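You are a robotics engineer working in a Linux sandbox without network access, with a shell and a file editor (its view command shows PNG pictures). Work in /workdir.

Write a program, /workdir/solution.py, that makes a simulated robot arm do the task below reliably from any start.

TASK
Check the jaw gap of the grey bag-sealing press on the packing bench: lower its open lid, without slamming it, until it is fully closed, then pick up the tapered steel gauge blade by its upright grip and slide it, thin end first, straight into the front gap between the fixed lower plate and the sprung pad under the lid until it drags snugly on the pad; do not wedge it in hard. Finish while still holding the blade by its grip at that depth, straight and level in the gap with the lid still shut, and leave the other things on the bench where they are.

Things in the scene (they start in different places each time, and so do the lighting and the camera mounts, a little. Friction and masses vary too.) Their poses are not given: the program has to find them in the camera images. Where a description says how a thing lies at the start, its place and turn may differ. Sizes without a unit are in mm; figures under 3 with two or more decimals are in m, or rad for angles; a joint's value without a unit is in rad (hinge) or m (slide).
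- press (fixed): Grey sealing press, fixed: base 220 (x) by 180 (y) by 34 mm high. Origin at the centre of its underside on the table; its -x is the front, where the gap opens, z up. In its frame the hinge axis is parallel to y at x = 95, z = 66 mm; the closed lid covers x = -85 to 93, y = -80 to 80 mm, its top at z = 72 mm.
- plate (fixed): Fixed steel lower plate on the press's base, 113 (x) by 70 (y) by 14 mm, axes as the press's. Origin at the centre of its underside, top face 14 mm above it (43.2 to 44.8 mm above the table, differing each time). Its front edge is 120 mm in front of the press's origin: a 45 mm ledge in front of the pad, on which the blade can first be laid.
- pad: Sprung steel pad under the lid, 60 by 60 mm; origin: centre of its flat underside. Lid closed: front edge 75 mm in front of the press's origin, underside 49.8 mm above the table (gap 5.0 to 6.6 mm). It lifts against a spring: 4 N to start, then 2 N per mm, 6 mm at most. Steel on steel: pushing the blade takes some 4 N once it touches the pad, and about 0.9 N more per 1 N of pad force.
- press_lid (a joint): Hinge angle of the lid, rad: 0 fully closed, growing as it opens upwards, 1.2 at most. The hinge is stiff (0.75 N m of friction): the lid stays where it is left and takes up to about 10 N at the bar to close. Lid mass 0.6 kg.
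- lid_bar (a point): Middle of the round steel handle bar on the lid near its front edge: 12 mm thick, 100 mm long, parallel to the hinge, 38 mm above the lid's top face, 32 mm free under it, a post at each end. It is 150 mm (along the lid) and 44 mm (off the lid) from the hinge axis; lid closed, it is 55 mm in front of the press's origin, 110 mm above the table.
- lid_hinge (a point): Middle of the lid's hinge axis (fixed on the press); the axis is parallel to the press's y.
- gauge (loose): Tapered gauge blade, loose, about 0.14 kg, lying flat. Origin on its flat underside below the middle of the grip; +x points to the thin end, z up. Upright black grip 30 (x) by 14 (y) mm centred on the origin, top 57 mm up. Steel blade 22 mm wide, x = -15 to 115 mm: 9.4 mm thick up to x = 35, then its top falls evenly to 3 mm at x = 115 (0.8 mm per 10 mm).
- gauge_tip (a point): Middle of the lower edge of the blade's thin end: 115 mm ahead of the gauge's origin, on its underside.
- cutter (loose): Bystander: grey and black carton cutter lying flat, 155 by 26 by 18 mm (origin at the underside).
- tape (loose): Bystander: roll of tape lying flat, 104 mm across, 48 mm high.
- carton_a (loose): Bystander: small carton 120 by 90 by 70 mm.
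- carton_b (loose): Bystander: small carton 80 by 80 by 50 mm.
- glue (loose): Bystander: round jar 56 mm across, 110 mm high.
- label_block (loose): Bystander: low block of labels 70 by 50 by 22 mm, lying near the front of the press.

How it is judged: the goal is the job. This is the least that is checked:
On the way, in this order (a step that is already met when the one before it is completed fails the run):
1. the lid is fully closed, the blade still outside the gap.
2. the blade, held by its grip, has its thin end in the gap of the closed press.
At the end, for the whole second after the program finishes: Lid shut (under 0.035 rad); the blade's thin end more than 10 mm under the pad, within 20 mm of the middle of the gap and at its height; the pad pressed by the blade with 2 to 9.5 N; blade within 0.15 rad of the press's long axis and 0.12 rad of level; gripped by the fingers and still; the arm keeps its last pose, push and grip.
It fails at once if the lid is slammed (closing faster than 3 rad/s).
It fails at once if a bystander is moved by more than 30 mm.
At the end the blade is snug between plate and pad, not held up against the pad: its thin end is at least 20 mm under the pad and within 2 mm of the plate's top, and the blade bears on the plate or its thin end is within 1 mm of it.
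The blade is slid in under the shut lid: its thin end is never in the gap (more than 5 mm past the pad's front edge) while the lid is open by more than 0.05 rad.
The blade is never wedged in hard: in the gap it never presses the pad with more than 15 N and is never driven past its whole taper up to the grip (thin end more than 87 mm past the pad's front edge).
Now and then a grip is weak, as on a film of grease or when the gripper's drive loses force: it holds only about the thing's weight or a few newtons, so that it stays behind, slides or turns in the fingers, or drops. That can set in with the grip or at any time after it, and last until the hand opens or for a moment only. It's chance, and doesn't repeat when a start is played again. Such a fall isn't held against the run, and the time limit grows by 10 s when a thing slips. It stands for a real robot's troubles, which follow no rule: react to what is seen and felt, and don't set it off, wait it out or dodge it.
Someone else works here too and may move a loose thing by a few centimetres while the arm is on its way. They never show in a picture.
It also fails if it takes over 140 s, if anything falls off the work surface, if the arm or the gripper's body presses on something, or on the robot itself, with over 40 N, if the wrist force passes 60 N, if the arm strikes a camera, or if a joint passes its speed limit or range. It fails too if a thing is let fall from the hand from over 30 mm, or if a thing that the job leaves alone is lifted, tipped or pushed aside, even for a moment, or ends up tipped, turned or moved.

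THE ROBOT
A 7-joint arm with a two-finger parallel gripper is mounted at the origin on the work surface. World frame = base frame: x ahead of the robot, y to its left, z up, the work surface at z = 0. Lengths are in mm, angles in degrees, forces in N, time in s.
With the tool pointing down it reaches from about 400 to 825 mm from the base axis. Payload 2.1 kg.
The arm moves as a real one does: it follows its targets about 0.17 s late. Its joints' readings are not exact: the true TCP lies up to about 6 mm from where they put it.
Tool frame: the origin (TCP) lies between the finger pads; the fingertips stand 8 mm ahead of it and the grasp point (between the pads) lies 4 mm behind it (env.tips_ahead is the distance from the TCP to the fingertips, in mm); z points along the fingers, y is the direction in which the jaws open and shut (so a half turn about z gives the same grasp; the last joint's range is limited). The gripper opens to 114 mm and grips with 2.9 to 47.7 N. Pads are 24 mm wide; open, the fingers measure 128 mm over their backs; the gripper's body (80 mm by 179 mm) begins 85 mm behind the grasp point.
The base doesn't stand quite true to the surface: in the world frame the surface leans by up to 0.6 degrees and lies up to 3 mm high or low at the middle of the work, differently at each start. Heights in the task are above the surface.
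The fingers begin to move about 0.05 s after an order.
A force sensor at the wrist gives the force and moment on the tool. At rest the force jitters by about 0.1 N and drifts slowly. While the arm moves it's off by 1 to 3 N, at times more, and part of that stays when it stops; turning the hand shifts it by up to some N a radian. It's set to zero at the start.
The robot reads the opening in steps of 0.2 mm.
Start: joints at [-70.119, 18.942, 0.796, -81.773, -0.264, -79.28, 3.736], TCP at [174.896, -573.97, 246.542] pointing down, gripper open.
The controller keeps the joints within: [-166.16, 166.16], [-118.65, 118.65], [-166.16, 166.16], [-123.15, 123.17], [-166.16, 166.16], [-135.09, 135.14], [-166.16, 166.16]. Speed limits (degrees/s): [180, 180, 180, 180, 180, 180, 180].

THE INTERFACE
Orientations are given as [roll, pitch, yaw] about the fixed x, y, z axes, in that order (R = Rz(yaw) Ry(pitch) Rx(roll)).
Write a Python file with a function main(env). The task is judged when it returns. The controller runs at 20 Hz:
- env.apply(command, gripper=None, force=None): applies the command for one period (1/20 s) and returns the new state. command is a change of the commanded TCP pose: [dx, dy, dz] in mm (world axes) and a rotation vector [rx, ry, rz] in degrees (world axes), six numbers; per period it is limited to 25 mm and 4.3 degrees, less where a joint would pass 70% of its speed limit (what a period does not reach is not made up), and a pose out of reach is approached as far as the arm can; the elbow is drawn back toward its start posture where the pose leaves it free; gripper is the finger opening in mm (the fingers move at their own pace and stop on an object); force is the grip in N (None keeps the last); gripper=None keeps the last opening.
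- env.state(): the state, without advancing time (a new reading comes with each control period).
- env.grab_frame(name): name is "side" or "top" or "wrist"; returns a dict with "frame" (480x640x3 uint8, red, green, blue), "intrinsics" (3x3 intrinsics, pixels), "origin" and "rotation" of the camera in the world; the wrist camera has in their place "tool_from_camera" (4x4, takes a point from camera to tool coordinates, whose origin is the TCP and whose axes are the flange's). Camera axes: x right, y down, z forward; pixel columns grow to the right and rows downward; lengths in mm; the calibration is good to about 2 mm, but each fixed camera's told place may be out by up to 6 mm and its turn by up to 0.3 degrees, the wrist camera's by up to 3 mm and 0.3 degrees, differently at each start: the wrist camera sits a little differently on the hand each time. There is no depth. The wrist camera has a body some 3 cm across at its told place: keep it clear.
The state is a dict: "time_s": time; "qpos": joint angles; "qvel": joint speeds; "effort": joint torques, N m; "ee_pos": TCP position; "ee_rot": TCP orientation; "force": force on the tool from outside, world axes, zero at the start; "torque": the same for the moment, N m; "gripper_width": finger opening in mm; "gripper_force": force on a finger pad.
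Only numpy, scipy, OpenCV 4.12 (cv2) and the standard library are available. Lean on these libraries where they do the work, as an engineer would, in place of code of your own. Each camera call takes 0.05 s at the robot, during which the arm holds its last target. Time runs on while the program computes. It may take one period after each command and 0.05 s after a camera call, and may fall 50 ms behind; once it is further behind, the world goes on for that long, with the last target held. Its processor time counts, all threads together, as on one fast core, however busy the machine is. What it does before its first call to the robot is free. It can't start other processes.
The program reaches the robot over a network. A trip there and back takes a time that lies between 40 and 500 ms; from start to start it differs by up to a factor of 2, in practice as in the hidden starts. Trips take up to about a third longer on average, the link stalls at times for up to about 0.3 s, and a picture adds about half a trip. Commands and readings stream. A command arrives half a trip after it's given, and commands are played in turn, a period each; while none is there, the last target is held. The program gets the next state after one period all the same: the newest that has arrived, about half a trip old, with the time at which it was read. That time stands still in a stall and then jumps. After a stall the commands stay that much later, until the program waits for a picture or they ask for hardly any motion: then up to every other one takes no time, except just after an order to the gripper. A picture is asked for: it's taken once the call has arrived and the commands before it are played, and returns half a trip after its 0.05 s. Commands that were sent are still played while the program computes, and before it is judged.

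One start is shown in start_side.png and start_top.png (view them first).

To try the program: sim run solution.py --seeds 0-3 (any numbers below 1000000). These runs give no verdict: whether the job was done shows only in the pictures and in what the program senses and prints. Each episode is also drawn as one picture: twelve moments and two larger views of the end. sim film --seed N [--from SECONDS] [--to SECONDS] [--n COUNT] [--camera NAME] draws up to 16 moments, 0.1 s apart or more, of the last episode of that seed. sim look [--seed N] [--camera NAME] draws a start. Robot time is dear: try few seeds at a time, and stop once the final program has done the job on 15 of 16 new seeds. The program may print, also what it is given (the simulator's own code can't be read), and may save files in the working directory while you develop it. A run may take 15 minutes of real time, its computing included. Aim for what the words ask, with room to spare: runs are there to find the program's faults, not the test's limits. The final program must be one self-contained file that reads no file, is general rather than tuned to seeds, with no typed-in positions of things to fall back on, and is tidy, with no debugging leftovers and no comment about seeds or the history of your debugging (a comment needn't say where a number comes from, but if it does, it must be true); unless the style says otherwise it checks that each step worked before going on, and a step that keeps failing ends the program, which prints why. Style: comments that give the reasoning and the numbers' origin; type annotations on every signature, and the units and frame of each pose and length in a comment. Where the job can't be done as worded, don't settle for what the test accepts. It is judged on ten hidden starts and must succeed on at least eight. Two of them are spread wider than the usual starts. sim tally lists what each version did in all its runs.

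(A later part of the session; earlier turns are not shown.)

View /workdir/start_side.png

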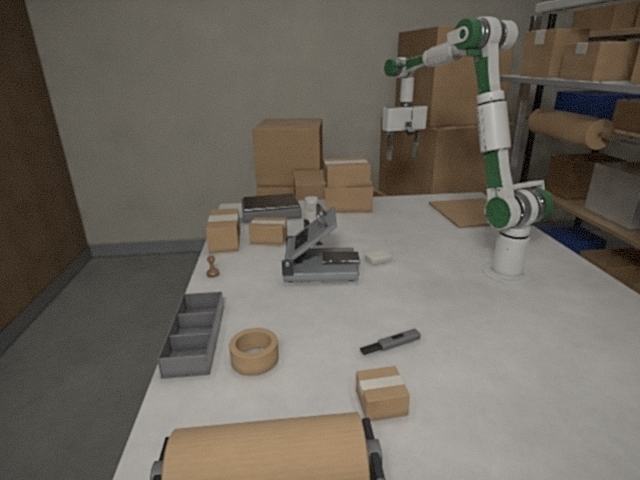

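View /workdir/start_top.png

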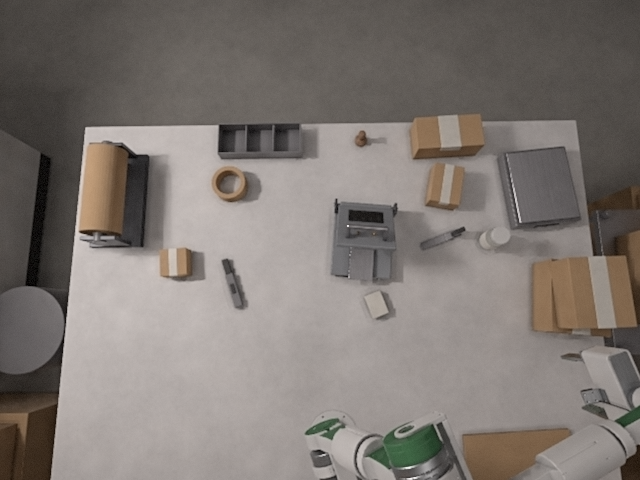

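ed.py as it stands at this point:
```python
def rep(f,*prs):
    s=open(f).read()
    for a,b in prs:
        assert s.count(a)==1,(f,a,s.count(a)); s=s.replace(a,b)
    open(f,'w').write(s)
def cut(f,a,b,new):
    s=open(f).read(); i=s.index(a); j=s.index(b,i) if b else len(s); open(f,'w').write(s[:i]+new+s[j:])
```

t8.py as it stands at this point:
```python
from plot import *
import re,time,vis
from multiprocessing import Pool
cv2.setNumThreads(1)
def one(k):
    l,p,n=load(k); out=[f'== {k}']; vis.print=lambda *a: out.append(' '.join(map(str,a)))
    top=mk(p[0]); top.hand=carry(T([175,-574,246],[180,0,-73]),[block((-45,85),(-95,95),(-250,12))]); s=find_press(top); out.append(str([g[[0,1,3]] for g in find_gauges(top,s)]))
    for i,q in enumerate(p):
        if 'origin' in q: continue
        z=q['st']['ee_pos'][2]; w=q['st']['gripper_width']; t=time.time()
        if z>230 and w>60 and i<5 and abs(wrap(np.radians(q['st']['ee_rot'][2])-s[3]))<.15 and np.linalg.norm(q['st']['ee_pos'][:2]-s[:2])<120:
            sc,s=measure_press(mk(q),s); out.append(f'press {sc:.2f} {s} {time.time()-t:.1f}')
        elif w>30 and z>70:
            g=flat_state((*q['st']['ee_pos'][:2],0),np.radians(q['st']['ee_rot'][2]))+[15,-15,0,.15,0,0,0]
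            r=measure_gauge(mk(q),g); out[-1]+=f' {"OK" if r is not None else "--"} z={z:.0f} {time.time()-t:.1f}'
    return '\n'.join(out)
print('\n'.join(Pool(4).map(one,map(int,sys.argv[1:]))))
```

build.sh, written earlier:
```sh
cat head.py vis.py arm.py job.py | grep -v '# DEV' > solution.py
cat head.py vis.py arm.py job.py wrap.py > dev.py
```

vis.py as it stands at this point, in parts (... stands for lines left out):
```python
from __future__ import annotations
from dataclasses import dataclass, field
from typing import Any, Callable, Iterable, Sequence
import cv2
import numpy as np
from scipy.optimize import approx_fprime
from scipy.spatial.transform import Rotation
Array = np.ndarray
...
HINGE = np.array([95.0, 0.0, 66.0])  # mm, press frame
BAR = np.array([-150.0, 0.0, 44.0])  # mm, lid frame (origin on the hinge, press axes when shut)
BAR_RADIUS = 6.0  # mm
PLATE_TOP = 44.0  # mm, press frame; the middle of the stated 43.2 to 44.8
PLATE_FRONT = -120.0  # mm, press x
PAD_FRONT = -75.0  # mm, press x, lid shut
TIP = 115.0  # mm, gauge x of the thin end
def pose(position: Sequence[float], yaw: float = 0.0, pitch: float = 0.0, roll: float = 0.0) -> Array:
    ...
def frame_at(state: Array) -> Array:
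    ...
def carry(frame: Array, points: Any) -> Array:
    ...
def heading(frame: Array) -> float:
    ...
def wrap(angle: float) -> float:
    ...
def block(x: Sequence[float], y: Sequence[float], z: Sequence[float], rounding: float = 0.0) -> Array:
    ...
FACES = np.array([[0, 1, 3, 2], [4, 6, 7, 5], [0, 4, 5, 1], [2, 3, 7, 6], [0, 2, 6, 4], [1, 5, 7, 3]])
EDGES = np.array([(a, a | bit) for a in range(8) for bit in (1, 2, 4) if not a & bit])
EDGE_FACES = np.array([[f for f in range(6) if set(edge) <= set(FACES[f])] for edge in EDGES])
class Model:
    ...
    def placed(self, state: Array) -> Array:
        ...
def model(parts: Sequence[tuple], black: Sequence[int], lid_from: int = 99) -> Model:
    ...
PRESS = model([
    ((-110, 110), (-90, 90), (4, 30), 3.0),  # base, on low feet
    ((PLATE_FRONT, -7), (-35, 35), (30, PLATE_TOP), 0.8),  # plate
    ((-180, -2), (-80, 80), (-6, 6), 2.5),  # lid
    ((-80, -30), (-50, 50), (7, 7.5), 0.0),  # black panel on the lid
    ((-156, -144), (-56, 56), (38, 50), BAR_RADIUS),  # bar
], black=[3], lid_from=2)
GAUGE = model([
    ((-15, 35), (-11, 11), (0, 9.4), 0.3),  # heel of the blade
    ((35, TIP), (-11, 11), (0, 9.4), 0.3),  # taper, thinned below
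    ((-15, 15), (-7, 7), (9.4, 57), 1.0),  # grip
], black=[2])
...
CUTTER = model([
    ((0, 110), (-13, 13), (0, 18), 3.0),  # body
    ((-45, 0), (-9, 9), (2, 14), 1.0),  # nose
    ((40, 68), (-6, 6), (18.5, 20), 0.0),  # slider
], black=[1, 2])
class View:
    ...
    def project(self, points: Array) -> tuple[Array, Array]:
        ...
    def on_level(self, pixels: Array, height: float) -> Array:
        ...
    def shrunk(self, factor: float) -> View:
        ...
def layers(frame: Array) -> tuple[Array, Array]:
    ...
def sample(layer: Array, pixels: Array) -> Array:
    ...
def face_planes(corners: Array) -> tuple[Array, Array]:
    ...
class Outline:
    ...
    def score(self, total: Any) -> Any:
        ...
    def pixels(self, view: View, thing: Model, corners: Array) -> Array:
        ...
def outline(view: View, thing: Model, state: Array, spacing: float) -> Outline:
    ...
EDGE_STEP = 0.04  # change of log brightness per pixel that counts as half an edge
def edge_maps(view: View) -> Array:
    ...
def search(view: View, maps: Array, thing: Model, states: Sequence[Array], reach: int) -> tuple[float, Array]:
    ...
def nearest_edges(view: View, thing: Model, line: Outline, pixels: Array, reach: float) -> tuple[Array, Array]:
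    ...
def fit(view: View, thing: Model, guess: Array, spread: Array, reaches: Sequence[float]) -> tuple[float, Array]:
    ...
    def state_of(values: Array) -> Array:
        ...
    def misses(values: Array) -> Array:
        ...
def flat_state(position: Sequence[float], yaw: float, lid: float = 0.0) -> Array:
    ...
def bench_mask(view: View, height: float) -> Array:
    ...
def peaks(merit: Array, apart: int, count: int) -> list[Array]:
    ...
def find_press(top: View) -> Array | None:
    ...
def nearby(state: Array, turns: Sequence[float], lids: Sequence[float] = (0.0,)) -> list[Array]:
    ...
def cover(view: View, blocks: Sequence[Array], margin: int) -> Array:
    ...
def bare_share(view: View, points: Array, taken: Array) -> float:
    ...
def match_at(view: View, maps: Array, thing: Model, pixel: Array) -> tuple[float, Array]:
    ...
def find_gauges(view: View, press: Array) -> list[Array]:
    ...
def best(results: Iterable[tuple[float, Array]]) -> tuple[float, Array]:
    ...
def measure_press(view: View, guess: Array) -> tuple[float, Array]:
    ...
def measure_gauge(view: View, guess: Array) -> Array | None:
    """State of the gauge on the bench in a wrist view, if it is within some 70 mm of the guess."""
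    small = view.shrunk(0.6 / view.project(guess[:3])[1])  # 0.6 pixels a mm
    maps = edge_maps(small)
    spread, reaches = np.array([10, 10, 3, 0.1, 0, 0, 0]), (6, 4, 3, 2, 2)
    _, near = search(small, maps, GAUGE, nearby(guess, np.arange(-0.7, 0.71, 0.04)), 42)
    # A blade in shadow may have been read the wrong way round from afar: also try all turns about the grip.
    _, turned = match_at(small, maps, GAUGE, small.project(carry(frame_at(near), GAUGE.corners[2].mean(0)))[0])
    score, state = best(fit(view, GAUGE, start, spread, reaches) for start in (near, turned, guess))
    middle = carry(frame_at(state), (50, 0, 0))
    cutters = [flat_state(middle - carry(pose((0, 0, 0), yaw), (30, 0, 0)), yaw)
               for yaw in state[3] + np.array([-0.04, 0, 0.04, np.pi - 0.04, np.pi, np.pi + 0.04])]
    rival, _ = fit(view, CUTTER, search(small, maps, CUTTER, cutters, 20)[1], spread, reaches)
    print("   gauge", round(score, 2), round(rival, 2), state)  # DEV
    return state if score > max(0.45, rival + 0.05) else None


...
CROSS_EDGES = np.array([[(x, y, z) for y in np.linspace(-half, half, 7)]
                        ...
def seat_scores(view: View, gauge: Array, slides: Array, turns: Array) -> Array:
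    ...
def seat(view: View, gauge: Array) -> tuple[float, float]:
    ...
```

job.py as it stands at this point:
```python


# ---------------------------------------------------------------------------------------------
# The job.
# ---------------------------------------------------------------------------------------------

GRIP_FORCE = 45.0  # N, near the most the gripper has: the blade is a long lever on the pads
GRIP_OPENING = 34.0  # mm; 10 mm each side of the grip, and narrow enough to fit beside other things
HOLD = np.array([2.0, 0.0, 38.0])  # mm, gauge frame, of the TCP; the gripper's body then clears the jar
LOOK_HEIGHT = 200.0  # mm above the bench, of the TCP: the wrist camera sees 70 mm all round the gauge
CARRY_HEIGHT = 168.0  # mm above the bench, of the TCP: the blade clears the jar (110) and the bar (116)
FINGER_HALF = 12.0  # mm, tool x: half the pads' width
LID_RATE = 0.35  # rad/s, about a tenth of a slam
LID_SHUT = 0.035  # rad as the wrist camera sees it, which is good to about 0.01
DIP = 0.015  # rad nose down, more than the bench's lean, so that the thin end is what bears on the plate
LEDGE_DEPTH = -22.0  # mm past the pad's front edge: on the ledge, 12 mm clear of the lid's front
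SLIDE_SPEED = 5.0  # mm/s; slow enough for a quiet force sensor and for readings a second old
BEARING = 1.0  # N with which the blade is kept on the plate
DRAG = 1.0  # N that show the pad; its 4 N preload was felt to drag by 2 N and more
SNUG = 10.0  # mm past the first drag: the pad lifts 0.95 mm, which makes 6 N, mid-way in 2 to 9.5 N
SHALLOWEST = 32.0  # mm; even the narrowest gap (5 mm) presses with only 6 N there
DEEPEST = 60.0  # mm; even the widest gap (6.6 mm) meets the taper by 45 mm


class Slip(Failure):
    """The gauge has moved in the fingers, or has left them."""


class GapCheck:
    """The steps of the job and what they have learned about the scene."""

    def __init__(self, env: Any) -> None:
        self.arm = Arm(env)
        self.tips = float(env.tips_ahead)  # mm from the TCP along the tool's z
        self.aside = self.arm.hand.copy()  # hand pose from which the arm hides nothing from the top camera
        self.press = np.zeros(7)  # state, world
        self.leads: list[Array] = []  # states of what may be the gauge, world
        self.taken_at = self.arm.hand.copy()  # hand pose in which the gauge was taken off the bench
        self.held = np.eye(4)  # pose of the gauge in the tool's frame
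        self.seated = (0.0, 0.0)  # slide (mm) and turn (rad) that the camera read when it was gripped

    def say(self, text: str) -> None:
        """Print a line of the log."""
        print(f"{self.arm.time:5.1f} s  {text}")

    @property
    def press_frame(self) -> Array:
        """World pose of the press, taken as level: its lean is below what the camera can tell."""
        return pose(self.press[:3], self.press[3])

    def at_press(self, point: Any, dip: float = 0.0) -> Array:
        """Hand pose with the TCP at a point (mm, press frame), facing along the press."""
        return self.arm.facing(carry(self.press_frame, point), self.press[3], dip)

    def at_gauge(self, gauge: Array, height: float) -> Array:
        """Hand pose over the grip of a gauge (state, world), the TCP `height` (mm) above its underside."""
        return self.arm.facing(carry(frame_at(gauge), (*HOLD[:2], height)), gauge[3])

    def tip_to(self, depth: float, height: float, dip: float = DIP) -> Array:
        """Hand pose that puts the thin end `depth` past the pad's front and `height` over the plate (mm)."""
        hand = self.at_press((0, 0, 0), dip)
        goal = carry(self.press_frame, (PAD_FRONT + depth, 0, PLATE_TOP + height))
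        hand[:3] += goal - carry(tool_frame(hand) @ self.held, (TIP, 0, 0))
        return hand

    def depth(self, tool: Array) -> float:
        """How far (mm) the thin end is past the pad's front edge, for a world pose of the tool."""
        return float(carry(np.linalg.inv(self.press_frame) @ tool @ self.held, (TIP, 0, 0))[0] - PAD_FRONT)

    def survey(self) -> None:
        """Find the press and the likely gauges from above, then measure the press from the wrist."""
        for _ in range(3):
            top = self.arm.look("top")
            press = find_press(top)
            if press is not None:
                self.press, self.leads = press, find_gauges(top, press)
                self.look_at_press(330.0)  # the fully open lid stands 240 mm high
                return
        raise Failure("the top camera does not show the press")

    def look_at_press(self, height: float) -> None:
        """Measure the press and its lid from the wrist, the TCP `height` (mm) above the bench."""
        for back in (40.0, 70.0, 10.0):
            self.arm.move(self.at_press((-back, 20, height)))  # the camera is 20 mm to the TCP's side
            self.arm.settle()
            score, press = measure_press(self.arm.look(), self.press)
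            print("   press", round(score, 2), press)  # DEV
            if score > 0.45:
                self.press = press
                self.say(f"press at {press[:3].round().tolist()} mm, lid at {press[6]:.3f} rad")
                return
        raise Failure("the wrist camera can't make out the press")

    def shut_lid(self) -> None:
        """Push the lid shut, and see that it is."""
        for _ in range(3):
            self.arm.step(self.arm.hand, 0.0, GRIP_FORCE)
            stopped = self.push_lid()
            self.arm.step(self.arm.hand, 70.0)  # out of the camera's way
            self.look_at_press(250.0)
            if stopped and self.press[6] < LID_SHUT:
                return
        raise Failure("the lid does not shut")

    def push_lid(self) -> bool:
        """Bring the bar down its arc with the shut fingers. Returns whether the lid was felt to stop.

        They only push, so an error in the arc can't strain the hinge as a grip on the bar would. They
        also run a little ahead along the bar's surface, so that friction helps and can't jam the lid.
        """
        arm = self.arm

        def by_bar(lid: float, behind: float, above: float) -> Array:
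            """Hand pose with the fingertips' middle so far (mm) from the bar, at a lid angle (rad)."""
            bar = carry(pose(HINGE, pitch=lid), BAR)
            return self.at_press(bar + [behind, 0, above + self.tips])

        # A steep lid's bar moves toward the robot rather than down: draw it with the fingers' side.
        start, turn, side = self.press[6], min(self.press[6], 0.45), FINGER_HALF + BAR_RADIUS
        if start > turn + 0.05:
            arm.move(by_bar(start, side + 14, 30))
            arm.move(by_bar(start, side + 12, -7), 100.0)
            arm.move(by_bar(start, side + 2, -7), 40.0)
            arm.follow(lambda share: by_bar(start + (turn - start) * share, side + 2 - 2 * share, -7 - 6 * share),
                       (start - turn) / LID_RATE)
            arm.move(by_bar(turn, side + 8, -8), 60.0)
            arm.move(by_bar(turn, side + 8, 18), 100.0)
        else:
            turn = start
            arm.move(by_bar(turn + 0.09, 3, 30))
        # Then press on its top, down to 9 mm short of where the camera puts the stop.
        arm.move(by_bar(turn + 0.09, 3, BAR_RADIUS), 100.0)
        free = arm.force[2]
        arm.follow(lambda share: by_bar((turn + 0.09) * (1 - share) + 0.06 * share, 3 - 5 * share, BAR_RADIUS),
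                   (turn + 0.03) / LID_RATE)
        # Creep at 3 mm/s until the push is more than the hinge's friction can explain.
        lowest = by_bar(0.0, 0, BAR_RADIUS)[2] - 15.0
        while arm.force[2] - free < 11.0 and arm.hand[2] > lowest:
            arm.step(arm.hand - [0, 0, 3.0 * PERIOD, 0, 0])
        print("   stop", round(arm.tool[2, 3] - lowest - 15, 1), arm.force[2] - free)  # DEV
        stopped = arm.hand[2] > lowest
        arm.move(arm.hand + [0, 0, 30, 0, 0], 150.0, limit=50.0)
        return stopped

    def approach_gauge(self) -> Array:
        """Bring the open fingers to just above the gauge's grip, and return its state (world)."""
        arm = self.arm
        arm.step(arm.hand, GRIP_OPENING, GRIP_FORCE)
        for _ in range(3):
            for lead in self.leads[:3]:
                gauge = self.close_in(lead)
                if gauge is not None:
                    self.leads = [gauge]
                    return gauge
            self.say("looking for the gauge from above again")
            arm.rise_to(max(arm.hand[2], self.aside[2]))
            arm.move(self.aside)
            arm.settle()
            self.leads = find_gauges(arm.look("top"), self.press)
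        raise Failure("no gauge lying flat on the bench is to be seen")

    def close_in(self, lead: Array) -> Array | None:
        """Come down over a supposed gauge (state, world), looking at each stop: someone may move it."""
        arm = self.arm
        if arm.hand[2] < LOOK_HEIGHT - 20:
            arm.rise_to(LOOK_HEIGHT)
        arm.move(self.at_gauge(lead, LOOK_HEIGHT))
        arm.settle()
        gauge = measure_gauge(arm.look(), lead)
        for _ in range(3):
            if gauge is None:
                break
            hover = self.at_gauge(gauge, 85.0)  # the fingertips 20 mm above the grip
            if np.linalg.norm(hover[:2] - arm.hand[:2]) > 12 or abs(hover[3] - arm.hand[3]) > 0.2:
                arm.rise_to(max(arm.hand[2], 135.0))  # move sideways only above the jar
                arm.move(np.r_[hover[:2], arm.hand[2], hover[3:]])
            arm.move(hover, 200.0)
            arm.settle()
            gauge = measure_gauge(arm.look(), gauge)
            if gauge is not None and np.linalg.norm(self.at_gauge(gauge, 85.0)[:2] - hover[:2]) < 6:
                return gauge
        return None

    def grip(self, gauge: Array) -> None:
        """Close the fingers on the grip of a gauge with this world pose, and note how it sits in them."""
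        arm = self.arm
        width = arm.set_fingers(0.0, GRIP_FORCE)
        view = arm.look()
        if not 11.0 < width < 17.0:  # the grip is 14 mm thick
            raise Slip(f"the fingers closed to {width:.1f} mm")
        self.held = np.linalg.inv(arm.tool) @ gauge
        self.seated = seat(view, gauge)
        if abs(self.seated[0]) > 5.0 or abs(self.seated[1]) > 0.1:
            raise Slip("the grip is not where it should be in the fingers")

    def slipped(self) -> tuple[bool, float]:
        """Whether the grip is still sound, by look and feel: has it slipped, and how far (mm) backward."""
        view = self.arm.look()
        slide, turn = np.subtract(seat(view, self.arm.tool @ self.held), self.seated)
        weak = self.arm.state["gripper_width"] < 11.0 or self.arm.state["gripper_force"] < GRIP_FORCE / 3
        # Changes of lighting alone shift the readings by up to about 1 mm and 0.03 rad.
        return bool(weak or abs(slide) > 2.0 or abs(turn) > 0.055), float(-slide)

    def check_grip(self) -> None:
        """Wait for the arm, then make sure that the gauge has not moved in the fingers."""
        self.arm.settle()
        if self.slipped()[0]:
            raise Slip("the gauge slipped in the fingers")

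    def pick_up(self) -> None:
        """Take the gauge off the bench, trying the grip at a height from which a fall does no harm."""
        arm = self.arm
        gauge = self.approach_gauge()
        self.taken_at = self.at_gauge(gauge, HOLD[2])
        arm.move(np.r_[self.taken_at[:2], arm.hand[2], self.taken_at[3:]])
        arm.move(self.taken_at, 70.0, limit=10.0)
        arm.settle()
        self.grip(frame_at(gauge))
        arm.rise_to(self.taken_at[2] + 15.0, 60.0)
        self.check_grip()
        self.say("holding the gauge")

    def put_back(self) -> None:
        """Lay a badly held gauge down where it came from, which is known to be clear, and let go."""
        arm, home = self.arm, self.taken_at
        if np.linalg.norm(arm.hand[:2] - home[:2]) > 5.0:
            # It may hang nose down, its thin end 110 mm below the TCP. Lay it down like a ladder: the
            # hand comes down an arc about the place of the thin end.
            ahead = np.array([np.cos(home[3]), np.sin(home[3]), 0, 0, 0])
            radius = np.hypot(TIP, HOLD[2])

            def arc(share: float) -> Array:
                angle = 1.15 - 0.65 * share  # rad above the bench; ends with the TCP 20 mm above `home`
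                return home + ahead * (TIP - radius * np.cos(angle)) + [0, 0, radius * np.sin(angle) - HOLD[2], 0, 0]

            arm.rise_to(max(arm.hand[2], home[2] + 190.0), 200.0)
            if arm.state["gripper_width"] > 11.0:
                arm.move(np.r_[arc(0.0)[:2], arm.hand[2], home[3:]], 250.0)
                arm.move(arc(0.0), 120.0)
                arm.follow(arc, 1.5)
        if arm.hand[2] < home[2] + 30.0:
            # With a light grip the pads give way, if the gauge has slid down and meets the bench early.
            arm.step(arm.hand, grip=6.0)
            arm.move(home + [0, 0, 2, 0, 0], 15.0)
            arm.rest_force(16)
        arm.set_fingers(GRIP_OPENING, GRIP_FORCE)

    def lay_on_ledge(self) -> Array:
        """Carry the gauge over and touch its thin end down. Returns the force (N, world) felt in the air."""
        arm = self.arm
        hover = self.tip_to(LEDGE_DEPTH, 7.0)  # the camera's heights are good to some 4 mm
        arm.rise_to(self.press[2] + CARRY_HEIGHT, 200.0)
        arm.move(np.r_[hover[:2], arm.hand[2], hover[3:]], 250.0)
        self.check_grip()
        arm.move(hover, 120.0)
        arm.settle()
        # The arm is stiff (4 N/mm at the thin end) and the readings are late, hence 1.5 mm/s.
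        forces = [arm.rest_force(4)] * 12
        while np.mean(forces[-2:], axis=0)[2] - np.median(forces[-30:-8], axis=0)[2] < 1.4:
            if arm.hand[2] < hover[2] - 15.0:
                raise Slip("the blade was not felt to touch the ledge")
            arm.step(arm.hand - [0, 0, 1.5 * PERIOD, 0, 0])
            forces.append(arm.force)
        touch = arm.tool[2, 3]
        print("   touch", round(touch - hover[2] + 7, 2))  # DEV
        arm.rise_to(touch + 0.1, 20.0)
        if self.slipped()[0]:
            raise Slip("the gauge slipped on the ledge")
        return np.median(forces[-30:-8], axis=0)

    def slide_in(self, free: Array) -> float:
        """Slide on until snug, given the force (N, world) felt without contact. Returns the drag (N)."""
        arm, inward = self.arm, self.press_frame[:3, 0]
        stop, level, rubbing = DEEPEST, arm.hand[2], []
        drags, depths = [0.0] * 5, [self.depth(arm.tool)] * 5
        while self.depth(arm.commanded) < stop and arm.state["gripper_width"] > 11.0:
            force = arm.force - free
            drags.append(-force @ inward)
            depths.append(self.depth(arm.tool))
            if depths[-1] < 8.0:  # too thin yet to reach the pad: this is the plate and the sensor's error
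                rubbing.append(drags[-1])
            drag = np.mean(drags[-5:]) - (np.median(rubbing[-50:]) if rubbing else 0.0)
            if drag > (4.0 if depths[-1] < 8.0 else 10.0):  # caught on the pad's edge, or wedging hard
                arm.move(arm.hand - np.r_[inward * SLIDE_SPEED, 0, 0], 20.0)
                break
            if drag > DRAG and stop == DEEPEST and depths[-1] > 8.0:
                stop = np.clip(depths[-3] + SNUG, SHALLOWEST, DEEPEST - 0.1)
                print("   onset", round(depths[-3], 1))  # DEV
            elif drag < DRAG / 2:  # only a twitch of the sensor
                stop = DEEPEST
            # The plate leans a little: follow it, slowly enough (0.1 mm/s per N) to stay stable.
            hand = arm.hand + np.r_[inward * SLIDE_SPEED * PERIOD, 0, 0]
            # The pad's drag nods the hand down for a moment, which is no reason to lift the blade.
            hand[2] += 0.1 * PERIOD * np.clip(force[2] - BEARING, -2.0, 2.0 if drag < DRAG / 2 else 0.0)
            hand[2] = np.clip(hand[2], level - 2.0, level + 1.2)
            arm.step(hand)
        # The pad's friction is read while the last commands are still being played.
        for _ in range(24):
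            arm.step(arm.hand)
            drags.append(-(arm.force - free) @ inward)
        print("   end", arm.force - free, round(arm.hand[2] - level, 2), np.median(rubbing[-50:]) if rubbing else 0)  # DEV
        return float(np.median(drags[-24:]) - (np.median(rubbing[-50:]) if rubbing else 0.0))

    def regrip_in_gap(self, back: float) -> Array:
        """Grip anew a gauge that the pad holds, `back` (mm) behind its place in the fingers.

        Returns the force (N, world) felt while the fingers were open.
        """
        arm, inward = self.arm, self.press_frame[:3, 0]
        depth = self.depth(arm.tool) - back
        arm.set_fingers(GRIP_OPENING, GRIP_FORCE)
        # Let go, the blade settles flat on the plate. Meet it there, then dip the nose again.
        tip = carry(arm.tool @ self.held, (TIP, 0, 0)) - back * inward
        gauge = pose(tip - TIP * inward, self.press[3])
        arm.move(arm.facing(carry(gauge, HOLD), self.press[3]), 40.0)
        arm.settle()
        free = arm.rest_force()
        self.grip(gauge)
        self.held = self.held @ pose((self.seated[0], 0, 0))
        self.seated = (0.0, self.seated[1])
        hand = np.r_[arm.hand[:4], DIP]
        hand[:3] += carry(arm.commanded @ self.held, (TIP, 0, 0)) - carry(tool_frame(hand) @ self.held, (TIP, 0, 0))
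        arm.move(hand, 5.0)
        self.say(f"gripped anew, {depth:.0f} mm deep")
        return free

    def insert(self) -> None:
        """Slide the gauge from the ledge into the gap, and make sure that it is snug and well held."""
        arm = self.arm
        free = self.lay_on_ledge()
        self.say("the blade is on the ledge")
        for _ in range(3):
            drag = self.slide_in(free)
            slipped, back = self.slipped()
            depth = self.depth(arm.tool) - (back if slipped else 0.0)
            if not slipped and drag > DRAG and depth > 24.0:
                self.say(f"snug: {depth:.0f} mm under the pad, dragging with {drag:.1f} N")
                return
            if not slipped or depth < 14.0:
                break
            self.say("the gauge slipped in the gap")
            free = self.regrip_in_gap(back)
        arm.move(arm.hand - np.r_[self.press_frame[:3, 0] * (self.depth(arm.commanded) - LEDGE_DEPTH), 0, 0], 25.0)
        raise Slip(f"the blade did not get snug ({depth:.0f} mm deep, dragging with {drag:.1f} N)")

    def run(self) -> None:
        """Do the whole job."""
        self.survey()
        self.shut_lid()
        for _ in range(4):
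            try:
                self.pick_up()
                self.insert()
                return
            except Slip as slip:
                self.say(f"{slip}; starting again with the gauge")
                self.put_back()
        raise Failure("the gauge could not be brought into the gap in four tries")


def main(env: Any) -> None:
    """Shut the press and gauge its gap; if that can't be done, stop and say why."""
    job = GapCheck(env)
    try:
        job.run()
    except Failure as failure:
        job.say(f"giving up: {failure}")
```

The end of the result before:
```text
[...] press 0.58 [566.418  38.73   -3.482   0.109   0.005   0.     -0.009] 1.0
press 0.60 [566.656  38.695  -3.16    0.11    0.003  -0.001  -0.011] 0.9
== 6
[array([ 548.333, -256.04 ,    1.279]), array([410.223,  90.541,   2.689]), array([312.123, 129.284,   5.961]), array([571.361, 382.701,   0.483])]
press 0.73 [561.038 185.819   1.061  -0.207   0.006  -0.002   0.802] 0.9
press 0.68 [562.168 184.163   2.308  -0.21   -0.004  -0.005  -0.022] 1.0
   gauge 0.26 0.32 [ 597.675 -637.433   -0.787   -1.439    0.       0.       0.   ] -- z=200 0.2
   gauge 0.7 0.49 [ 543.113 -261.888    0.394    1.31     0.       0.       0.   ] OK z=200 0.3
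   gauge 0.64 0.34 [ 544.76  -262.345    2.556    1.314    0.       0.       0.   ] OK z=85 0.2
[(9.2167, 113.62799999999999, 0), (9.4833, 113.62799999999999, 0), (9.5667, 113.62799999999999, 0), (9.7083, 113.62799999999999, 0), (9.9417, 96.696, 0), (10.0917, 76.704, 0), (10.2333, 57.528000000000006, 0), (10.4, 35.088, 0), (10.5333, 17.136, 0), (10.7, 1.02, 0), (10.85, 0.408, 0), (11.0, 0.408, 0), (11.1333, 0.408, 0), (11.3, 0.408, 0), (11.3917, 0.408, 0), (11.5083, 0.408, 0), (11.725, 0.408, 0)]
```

```bash
cd /workdir; python3 - <<'E'
from ed import *
cut('vis.py','    middle = carry(frame_at(state), (50, 0, 0))','    print("   gauge"','''    # The cutter passes for a gauge fairly well, either way round, but then its own outline fits better.
    middle = carry(frame_at(state), (50, 0, 0))
    cutters = [[flat_state(middle - carry(pose((0, 0, 0), yaw), (30, 0, 0)), yaw)
                for yaw in state[3] + way + np.arange(-0.2, 0.21, 0.04)] for way in (0, np.pi)]
    rival, _ = best(fit(view, CUTTER, search(small, maps, CUTTER, states, 36)[1], spread, reaches)
                    for states in cutters)
''')
rep('arm.py',('''    @property
    def time(''','''    @property
    def moment(self) -> Array:
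        """Newest reading of the moment (N mm) about the wrist's sensor, world axes."""
        return 1000.0 * np.asarray(self.state["torque"], float)

    @property
    def time('''))
cut('job.py','LOOK_HEIGHT =','class Slip','''LOOK_HEIGHT = 230.0  # mm above the bench, of the TCP, for a first look: well above anything in reach
HOVER_HEIGHT = 85.0  # mm above the bench, of the TCP, for the last look: the fingertips 20 mm over the grip
CARRY_HEIGHT = 168.0  # mm above the bench, of the TCP: the blade clears the jar (110) and the bar (116)
FINGER_HALF = 12.0  # mm, tool x: half the pads' width
SENSOR_HEIGHT = 240.0  # mm from the wrist's sensor down to the held blade, fitted to touches on the ledge
LID_RATE = 0.35  # rad/s, about a tenth of a slam
DIP = 0.035  # rad nose down at first: more than the lean of bench and hand, so the thin end lands first
SLIDE_SPEED = 5.0  # mm/s; slow enough for a quiet force sensor and for readings a second old
BEARING = 1.0  # N with which the blade is kept on the plate
DRAG = 1.0  # N that show the pad; its 4 N preload was felt to drag by 2 N and more
SNUG = 11.0  # mm past the first drag: the taper lifts the pad by 0.9 mm, which makes 6 N (2 to 9.5 wanted)

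# Depths (mm) of the thin end past the pad's front edge. A level blade meets the pad at 25 to 45.
LEDGE_DEPTH = -22.0  # set down here, 12 mm clear of the lid's front
LEVEL_DEPTH = 6.0  # levelled here, with 51 mm of it over the plate
FREE_DEPTH = 15.0  # no gap drags before this, even if the blade still dips
SHALLOWEST = 32.0  # the narrowest gap presses with only some 5 N here
DEEPEST = 60.0  # the widest gap is long snug here


''')
rep('job.py',("def tip_to(self, depth: float, height: float, dip: float = DIP) -> Array:","def tip_to(self, depth: float, height: float) -> Array:"),
("self.at_press((0, 0, 0), dip)","self.at_press((0, 0, 0), DIP)"),
('''    def depth(self''','''    def dipped(self, hand: Array, dip: float) -> Array:
        """The hand pose turned to another dip (rad) about the blade's thin end."""
        turned = np.r_[hand[:4], dip]
        turned[:3] += carry(tool_frame(hand) @ self.held, (TIP, 0, 0)) - carry(tool_frame(turned) @ self.held, (TIP, 0, 0))
        return turned

    def depth(self'''),
('''            if stopped and self.press[6] < LID_SHUT:
''','''            if stopped and self.press[6] < 0.06:  # the camera reads a shut lid to about 0.03 rad
'''),
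('''        arm.step(arm.hand, GRIP_OPENING, GRIP_FORCE)
        for _ in range(3):
            for lead''','''        for _ in range(3):
            for lead'''),
('''        if arm.hand[2] < LOOK_HEIGHT - 20:
            arm.rise_to(LOOK_HEIGHT)
        arm.move(self.at_gauge(lead, LOOK_HEIGHT))
        arm.settle()
        gauge = measure_gauge(arm.look(), lead)
''','''        if arm.hand[2] < LOOK_HEIGHT - 20:
            arm.rise_to(LOOK_HEIGHT)
        arm.step(arm.hand, 90.0)  # out of the camera's way
        arm.move(arm.facing(carry(frame_at(lead), (20, 0, LOOK_HEIGHT)), lead[3]))
        arm.settle()
        gauge = measure_gauge(arm.look(), lead)
        arm.step(arm.hand, GRIP_OPENING, GRIP_FORCE)
'''),
("hover = self.at_gauge(gauge, 85.0)  # the fingertips 20 mm above the grip","hover = self.at_gauge(gauge, HOVER_HEIGHT)"),
("self.at_gauge(gauge, 85.0)[:2]","self.at_gauge(gauge, HOVER_HEIGHT)[:2]"),
)
cut('job.py','    def lay_on_ledge','    def regrip_in_gap','''    def lay_on_ledge(self) -> Array:
        """Carry the gauge over and touch its thin end down. Returns the force (N, world) felt in the air."""
        arm = self.arm
        hover = self.tip_to(LEDGE_DEPTH, 9.0)  # the camera's heights are good to some 5 mm
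        arm.rise_to(self.press[2] + CARRY_HEIGHT, 200.0)
        arm.move(np.r_[hover[:2], arm.hand[2], hover[3:]], 250.0)
        self.check_grip()
        arm.move(hover, 120.0)
        arm.settle()
        forces = [arm.rest_force(4)] * 12
        while arm.hand[2] > hover[2] - 19.0:
            # The arm is stiff (4 N/mm at the thin end) and the readings are late, hence 1.8 mm/s.
            arm.step(arm.hand - [0, 0, 1.8 * PERIOD, 0, 0])
            forces.append(arm.force)
            free = np.median(forces[-40:-8], axis=0)
            if np.mean(forces[-2:], axis=0)[2] - free[2] > 1.3:
                print("   touch", round(arm.tool[2, 3] - hover[2] + 9, 2))  # DEV
                arm.rise_to(arm.tool[2, 3] + 0.1, 20.0)  # take back the commands that ran ahead
                if self.slipped()[0]:
                    raise Slip("the gauge slipped on the ledge")
                if arm.rest_force(3)[2] - free[2] > 0.6:  # else it was a twitch of the sensor
                    return free
        raise Slip("the blade was not felt to touch the ledge")

    def advance(self, free: Array, may_rise: bool = True) -> float:
        """Slide on for one period. `free` is the force (N, world) without contact; returns the drag (N)."""
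        arm, inward = self.arm, self.press_frame[:3, 0]
        # The plate leans a little: follow it, slowly enough (0.1 mm/s per N) to stay stable.
        rise = 0.1 * np.clip(arm.force[2] - free[2] - BEARING, -2.0, 2.0 if may_rise else 0.0)
        arm.step(arm.hand + np.r_[inward * SLIDE_SPEED + [0, 0, rise], 0, 0] * PERIOD)
        if arm.state["gripper_width"] < 11.0:
            raise Slip("the gauge left the fingers")
        return float((free - arm.force) @ inward)

    def enter(self, free: Array) -> None:
        """Slide the thin end just under the pad. `free` is the force (N, world) without contact."""
        while self.depth(self.arm.tool) < LEVEL_DEPTH - 3.0 and self.depth(self.arm.commanded) < LEVEL_DEPTH + 3.0:
            if self.advance(free) > 4.0:
                raise Slip("the thin end caught on the pad's edge")

    def level(self) -> None:
        """Lower the grip about the thin end until the blade is felt to lie on the plate's front edge too."""
        arm, (inward, across) = self.arm, self.press_frame[:3, :2].T

        def edge_moment() -> float:
            """Moment (N mm) about the thin end: blind to what that bears, 51 for each N on the edge."""
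            lever = (TIP - HOLD[0] - SENSOR_HEIGHT * DIP / 2) * inward - [0, 0, SENSOR_HEIGHT]
            return float((arm.moment - np.cross(lever, arm.force)) @ across)

        start, moments, dips = arm.hand, [], []
        # From the first dip to as far nose up as the leans can ask for, then wait for the late readings.
        for dip in np.r_[np.arange(DIP, -0.02, -0.012 * PERIOD), np.full(16, -0.02)]:
            arm.step(self.dipped(start, dip))
            moments.append(edge_moment())
            dips.append(np.radians(arm.state["ee_rot"][1]))
            if len(moments) > 16 and np.mean(moments[-5:]) - np.median(moments[:16]) > 130.0:
                # Leave a hair of dip, so that the thin end stays down.
                print("   level", round(dips[-3], 4))  # DEV
                arm.move(self.dipped(start, dips[-3] + 0.009), 5.0)
                return
        self.say("the plate's edge was not felt; keeping half the dip")
        arm.move(self.dipped(start, DIP / 2), 5.0)

    def slide_snug(self, free: Array) -> float:
        """Slide on until snug. `free` is the force (N, world) without contact; returns the pad's drag (N)."""
        arm = self.arm
        stop, drag, rubbing = DEEPEST, 0.0, 0.0
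        drags, depths = [0.0] * 5, [self.depth(arm.tool)] * 5
        while self.depth(arm.commanded) < stop:
            # The pad's drag nods the hand down for a moment, which is no reason to lift the blade.
            drags.append(self.advance(free, may_rise=drag < DRAG / 2))
            depths.append(self.depth(arm.tool))
            if depths[-1] < FREE_DEPTH:  # this is only the plate's friction and the sensor's error
                rubbing = float(np.median(drags[-24:]))
                continue
            drag = float(np.mean(drags[-5:])) - rubbing
            if drag > 9.0:  # 9.5 N on the pad at the stated friction
                break
            if drag > DRAG and stop == DEEPEST:
                stop = np.clip(depths[-3] + SNUG, SHALLOWEST, DEEPEST - 0.1)
                print("   onset", round(depths[-3], 1))  # DEV
            elif drag < DRAG / 2:  # only a twitch of the sensor
                stop = DEEPEST
        # The drag is read while the last commands are still being played.
        force = arm.rest_force(24)
        print("   end", force - free, rubbing)  # DEV
        return float((free - force) @ self.press_frame[:3, 0]) - rubbing

''')
cut('job.py','        hand = np.r_[arm.hand[:4], DIP]','        self.say(f"gripped anew','        arm.move(self.dipped(arm.hand, 0.012), 5.0)\n')
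rep('job.py',("Meet it there, then dip the nose again.","Meet it there, then give it a hair of dip again."))
cut('job.py','    def insert','    def run','''    def insert(self) -> None:
        """Slide the gauge into the gap, and make sure that it is snug and well held."""
        arm = self.arm
        free = self.lay_on_ledge()
        self.say("the blade is on the ledge")
        try:
            self.enter(free)
            self.level()
            for _ in range(3):
                drag = self.slide_snug(free)
                slipped, back = self.slipped()
                depth = self.depth(arm.tool) - (back if slipped else 0.0)
                if not slipped and drag > DRAG and depth > 25.0:
                    self.say(f"snug: {depth:.0f} mm under the pad, dragging with {drag:.1f} N")
                    return
                if not slipped or depth < FREE_DEPTH:
                    break
                self.say("the gauge slipped in the gap")
                free = self.regrip_in_gap(back)
            raise Slip(f"the blade did not get snug ({depth:.0f} mm deep, dragging with {drag:.1f} N)")
        except Slip:
            out = max(self.depth(arm.commanded) - LEDGE_DEPTH, 0.0)
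            arm.move(arm.hand - np.r_[out * self.press_frame[:3, 0], 0, 0], 25.0)
            raise

''')
E
OMP_NUM_THREADS=1 python3 t8.py 3 4 6 | grep gauge; sh build.sh; for s in 58 49 61; do sim run dev.py --seeds $s; done
```

```text
   gauge 0.45 0.77 [500.037 322.638   0.554  -2.507   0.      0.      0.   ] -- z=200 0.3
   gauge 0.78 0.53 [ 500.613 -269.724   -1.906    2.028    0.       0.       0.   ] OK z=200 0.3
   gauge 0.61 0.8 [430.897 274.658   1.106   0.632   0.      0.      0.   ] -- z=200 0.3
   gauge 0.71 0.46 [ 501.026 -269.408   -1.883    2.027    0.       0.       0.   ] OK z=200 0.3
   gauge 0.65 0.43 [ 502.906 -270.157   -3.177    2.03     0.       0.       0.   ] OK z=83 0.3
   gauge 0.7 0.41 [ 579.9   -268.204   -0.671    2.556    0.       0.       0.   ] OK z=200 0.5
   gauge 0.71 0.33 [ 579.87  -268.2     -0.579    2.557    0.       0.       0.   ] OK z=84 0.5
   gauge 0.19 0.26 [766.744 324.037  -0.003  -1.7     0.      0.      0.   ] -- z=200 0.3
   gauge 0.58 0.49 [456.64  311.724  -0.025   2.531   0.      0.      0.   ] OK z=200 0.3
   gauge 0.73 0.47 [ 579.727 -268.233   -0.427    2.557    0.       0.       0.   ] OK z=200 0.3
   gauge 0.71 0.33 [ 579.897 -268.271   -0.929    2.557    0.       0.       0.   ] OK z=85 0.3
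   gauge 0.21 0.19 [749.902 316.787   0.014   4.503   0.      0.      0.   ] -- z=200 0.3
   gauge 0.31 0.36 [515.378 -58.865   0.054   4.888   0.      0.      0.   ] -- z=200 0.3
   gauge 0.73 0.48 [ 579.691 -268.31    -0.433    2.556    0.       0.       0.   ] OK z=200 0.3
   gauge 0.7 0.3 [ 579.983 -268.188   -1.059    2.559    0.       0.       0.   ] OK z=85 0.3
   gauge 0.31 0.32 [518.981 -46.563  -0.127  -3.003   0.      0.      0.   ] -- z=200 0.3
   gauge 0.22 0.18 [748.016 317.476  -0.055   4.525   0.      0.      0.   ] -- z=200 0.4
   gauge 0.26 0.34 [ 597.675 -637.433   -0.787   -1.439    0.       0.       0.   ] -- z=200 0.3
   gauge 0.7 0.49 [ 543.113 -261.888    0.394    1.31     0.       0.       0.   ] OK z=200 0.3
   gauge 0.64 0.34 [ 544.76  -262.345    2.556    1.314    0.       0.       0.   ] OK z=85 0.3
seed 58: ran (79.98 s, 1.38 s of it while the program computed)
  peaks (forces smoothed over 0.04 s; joint_speed as a share of its limit): {'wrist_N': 18.69, 'joint_speed': 0.55}; upsets: ['gauge was moved 17 mm at 14.9 s']
  printed:
       press 0.67 [528.542 -22.257  -3.753  -0.185   0.007   0.003   0.687]
      7.6 s  press at [529.0, -22.0, -4.0] mm, lid at 0.687 rad
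       stop 1.3 11.167244703620444
       press 0.55 [528.954 -22.002  -3.299  -0.188   0.005  -0.001  -0.019]
     21.0 s  press at [529.0, -22.0, -3.0] mm, lid at -0.019 rad
       gauge 0.46 0.83 [498.857 320.109   0.643   3.723   0.      0.      0.   ]
       gauge 0.74 0.54 [ 500.909 -269.096   -1.504    2.029    0.       0.       0.   ]
       gauge 0.71 0.45 [ 501.444 -269.699   -3.724    2.029    0.       0.       0.   ]
       seat 0.0 0.0 0.97
       seat 0.0 0.0 0.96
     43.3 s  holding the gauge
       seat -0.25 0.0 0.97
       touch -0.76
       seat -0.25 -0.01 0.97
     59.2 s  the blade is on the ledge
       level 0.0197
       onset 37.3
       end [-2.72   0.414  0.183] 0.31751217007258226
       seat -0.25 0.0 0.98
     78.2 s  snug: 48 mm under the pad, dragging with 2.4 N
    log 7
seed 58 drawn, picture: /workdir/pics/film_16_58.png
1 run
seed 49: ran (70.47 s, 2.25 s of it while the program computed)
  peaks (forces smoothed over 0.04 s; joint_speed as a share of its limit): {'wrist_N': 14.8, 'joint_speed': 0.47}; upsets: ['gauge was moved 26 mm at 26.9 s']
  printed:
       press 0.77 [612.181 -71.951  -0.554   0.063   0.004   0.007   0.676]
      8.4 s  press at [612.0, -72.0, -1.0] mm, lid at 0.676 rad
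       stop 1.4 11.39170383047562
       press 0.65 [612.585 -72.023   0.705   0.059   0.005   0.001  -0.002]
     21.4 s  press at [613.0, -72.0, 1.0] mm, lid at -0.002 rad
       gauge 0.7 0.41 [ 572.979 -292.732   -0.463    2.56     0.       0.       0.   ]
       gauge 0.6 0.24 [ 579.931 -268.121   -1.282    2.554    0.       0.       0.   ]
       gauge 0.7 0.41 [ 579.907 -268.234   -0.738    2.557    0.       0.       0.   ]
       seat 0.0 0.0 0.93
       seat 0.0 0.0 0.96
     36.7 s  holding the gauge
       seat -0.25 0.0 0.99
       touch -1.0
       seat -0.25 0.0 0.99
     50.8 s  the blade is on the ledge
       level 0.0089
       onset 29.3
       end [-2.701 -0.698  0.592] 0.4295383093362465
       seat -0.5 0.0 0.98
     68.9 s  snug: 40 mm under the pad, dragging with 2.3 N
    log 8
seed 49 drawn, picture: /workdir/pics/film_17_49.png
1 run
seed 61: ran (64.97 s, 1.57 s of it while the program computed)
  peaks (forces smoothed over 0.04 s; joint_speed as a share of its limit): {'wrist_N': 15.81, 'joint_speed': 0.42}; upsets: ['gauge was moved 24 mm at 9.6 s']
  printed:
       press 0.65 [565.914  38.019  -3.837   0.108   0.007   0.002   0.555]
      7.6 s  press at [566.0, 38.0, -4.0] mm, lid at 0.555 rad
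       stop 1.0 11.217199035430806
       press 0.66 [566.723  38.703  -2.887   0.11    0.001  -0.     -0.009]
     20.2 s  press at [567.0, 39.0, -3.0] mm, lid at -0.009 rad
       gauge 0.81 0.51 [549.457 207.553  -1.216   0.545   0.      0.      0.   ]
       gauge 0.72 0.45 [549.582 207.832  -3.747   0.54    0.      0.      0.   ]
       seat 0.5 0.0 1.02
       seat 0.5 0.0 1.01
     31.0 s  holding the gauge
       seat 0.5 0.0 1.01
       touch -2.23
       seat 0.25 -0.01 1.02
     45.6 s  the blade is on the ledge
       level -0.0009
       onset 24.2
       end [-3.094 -0.309  1.496] 0.3584189477706423
       seat 0.5 0.0 1.01
     63.3 s  snug: 35 mm under the pad, dragging with 2.8 N
    log 9
seed 61 drawn, picture: /workdir/pics/film_18_61.png
1 run
```

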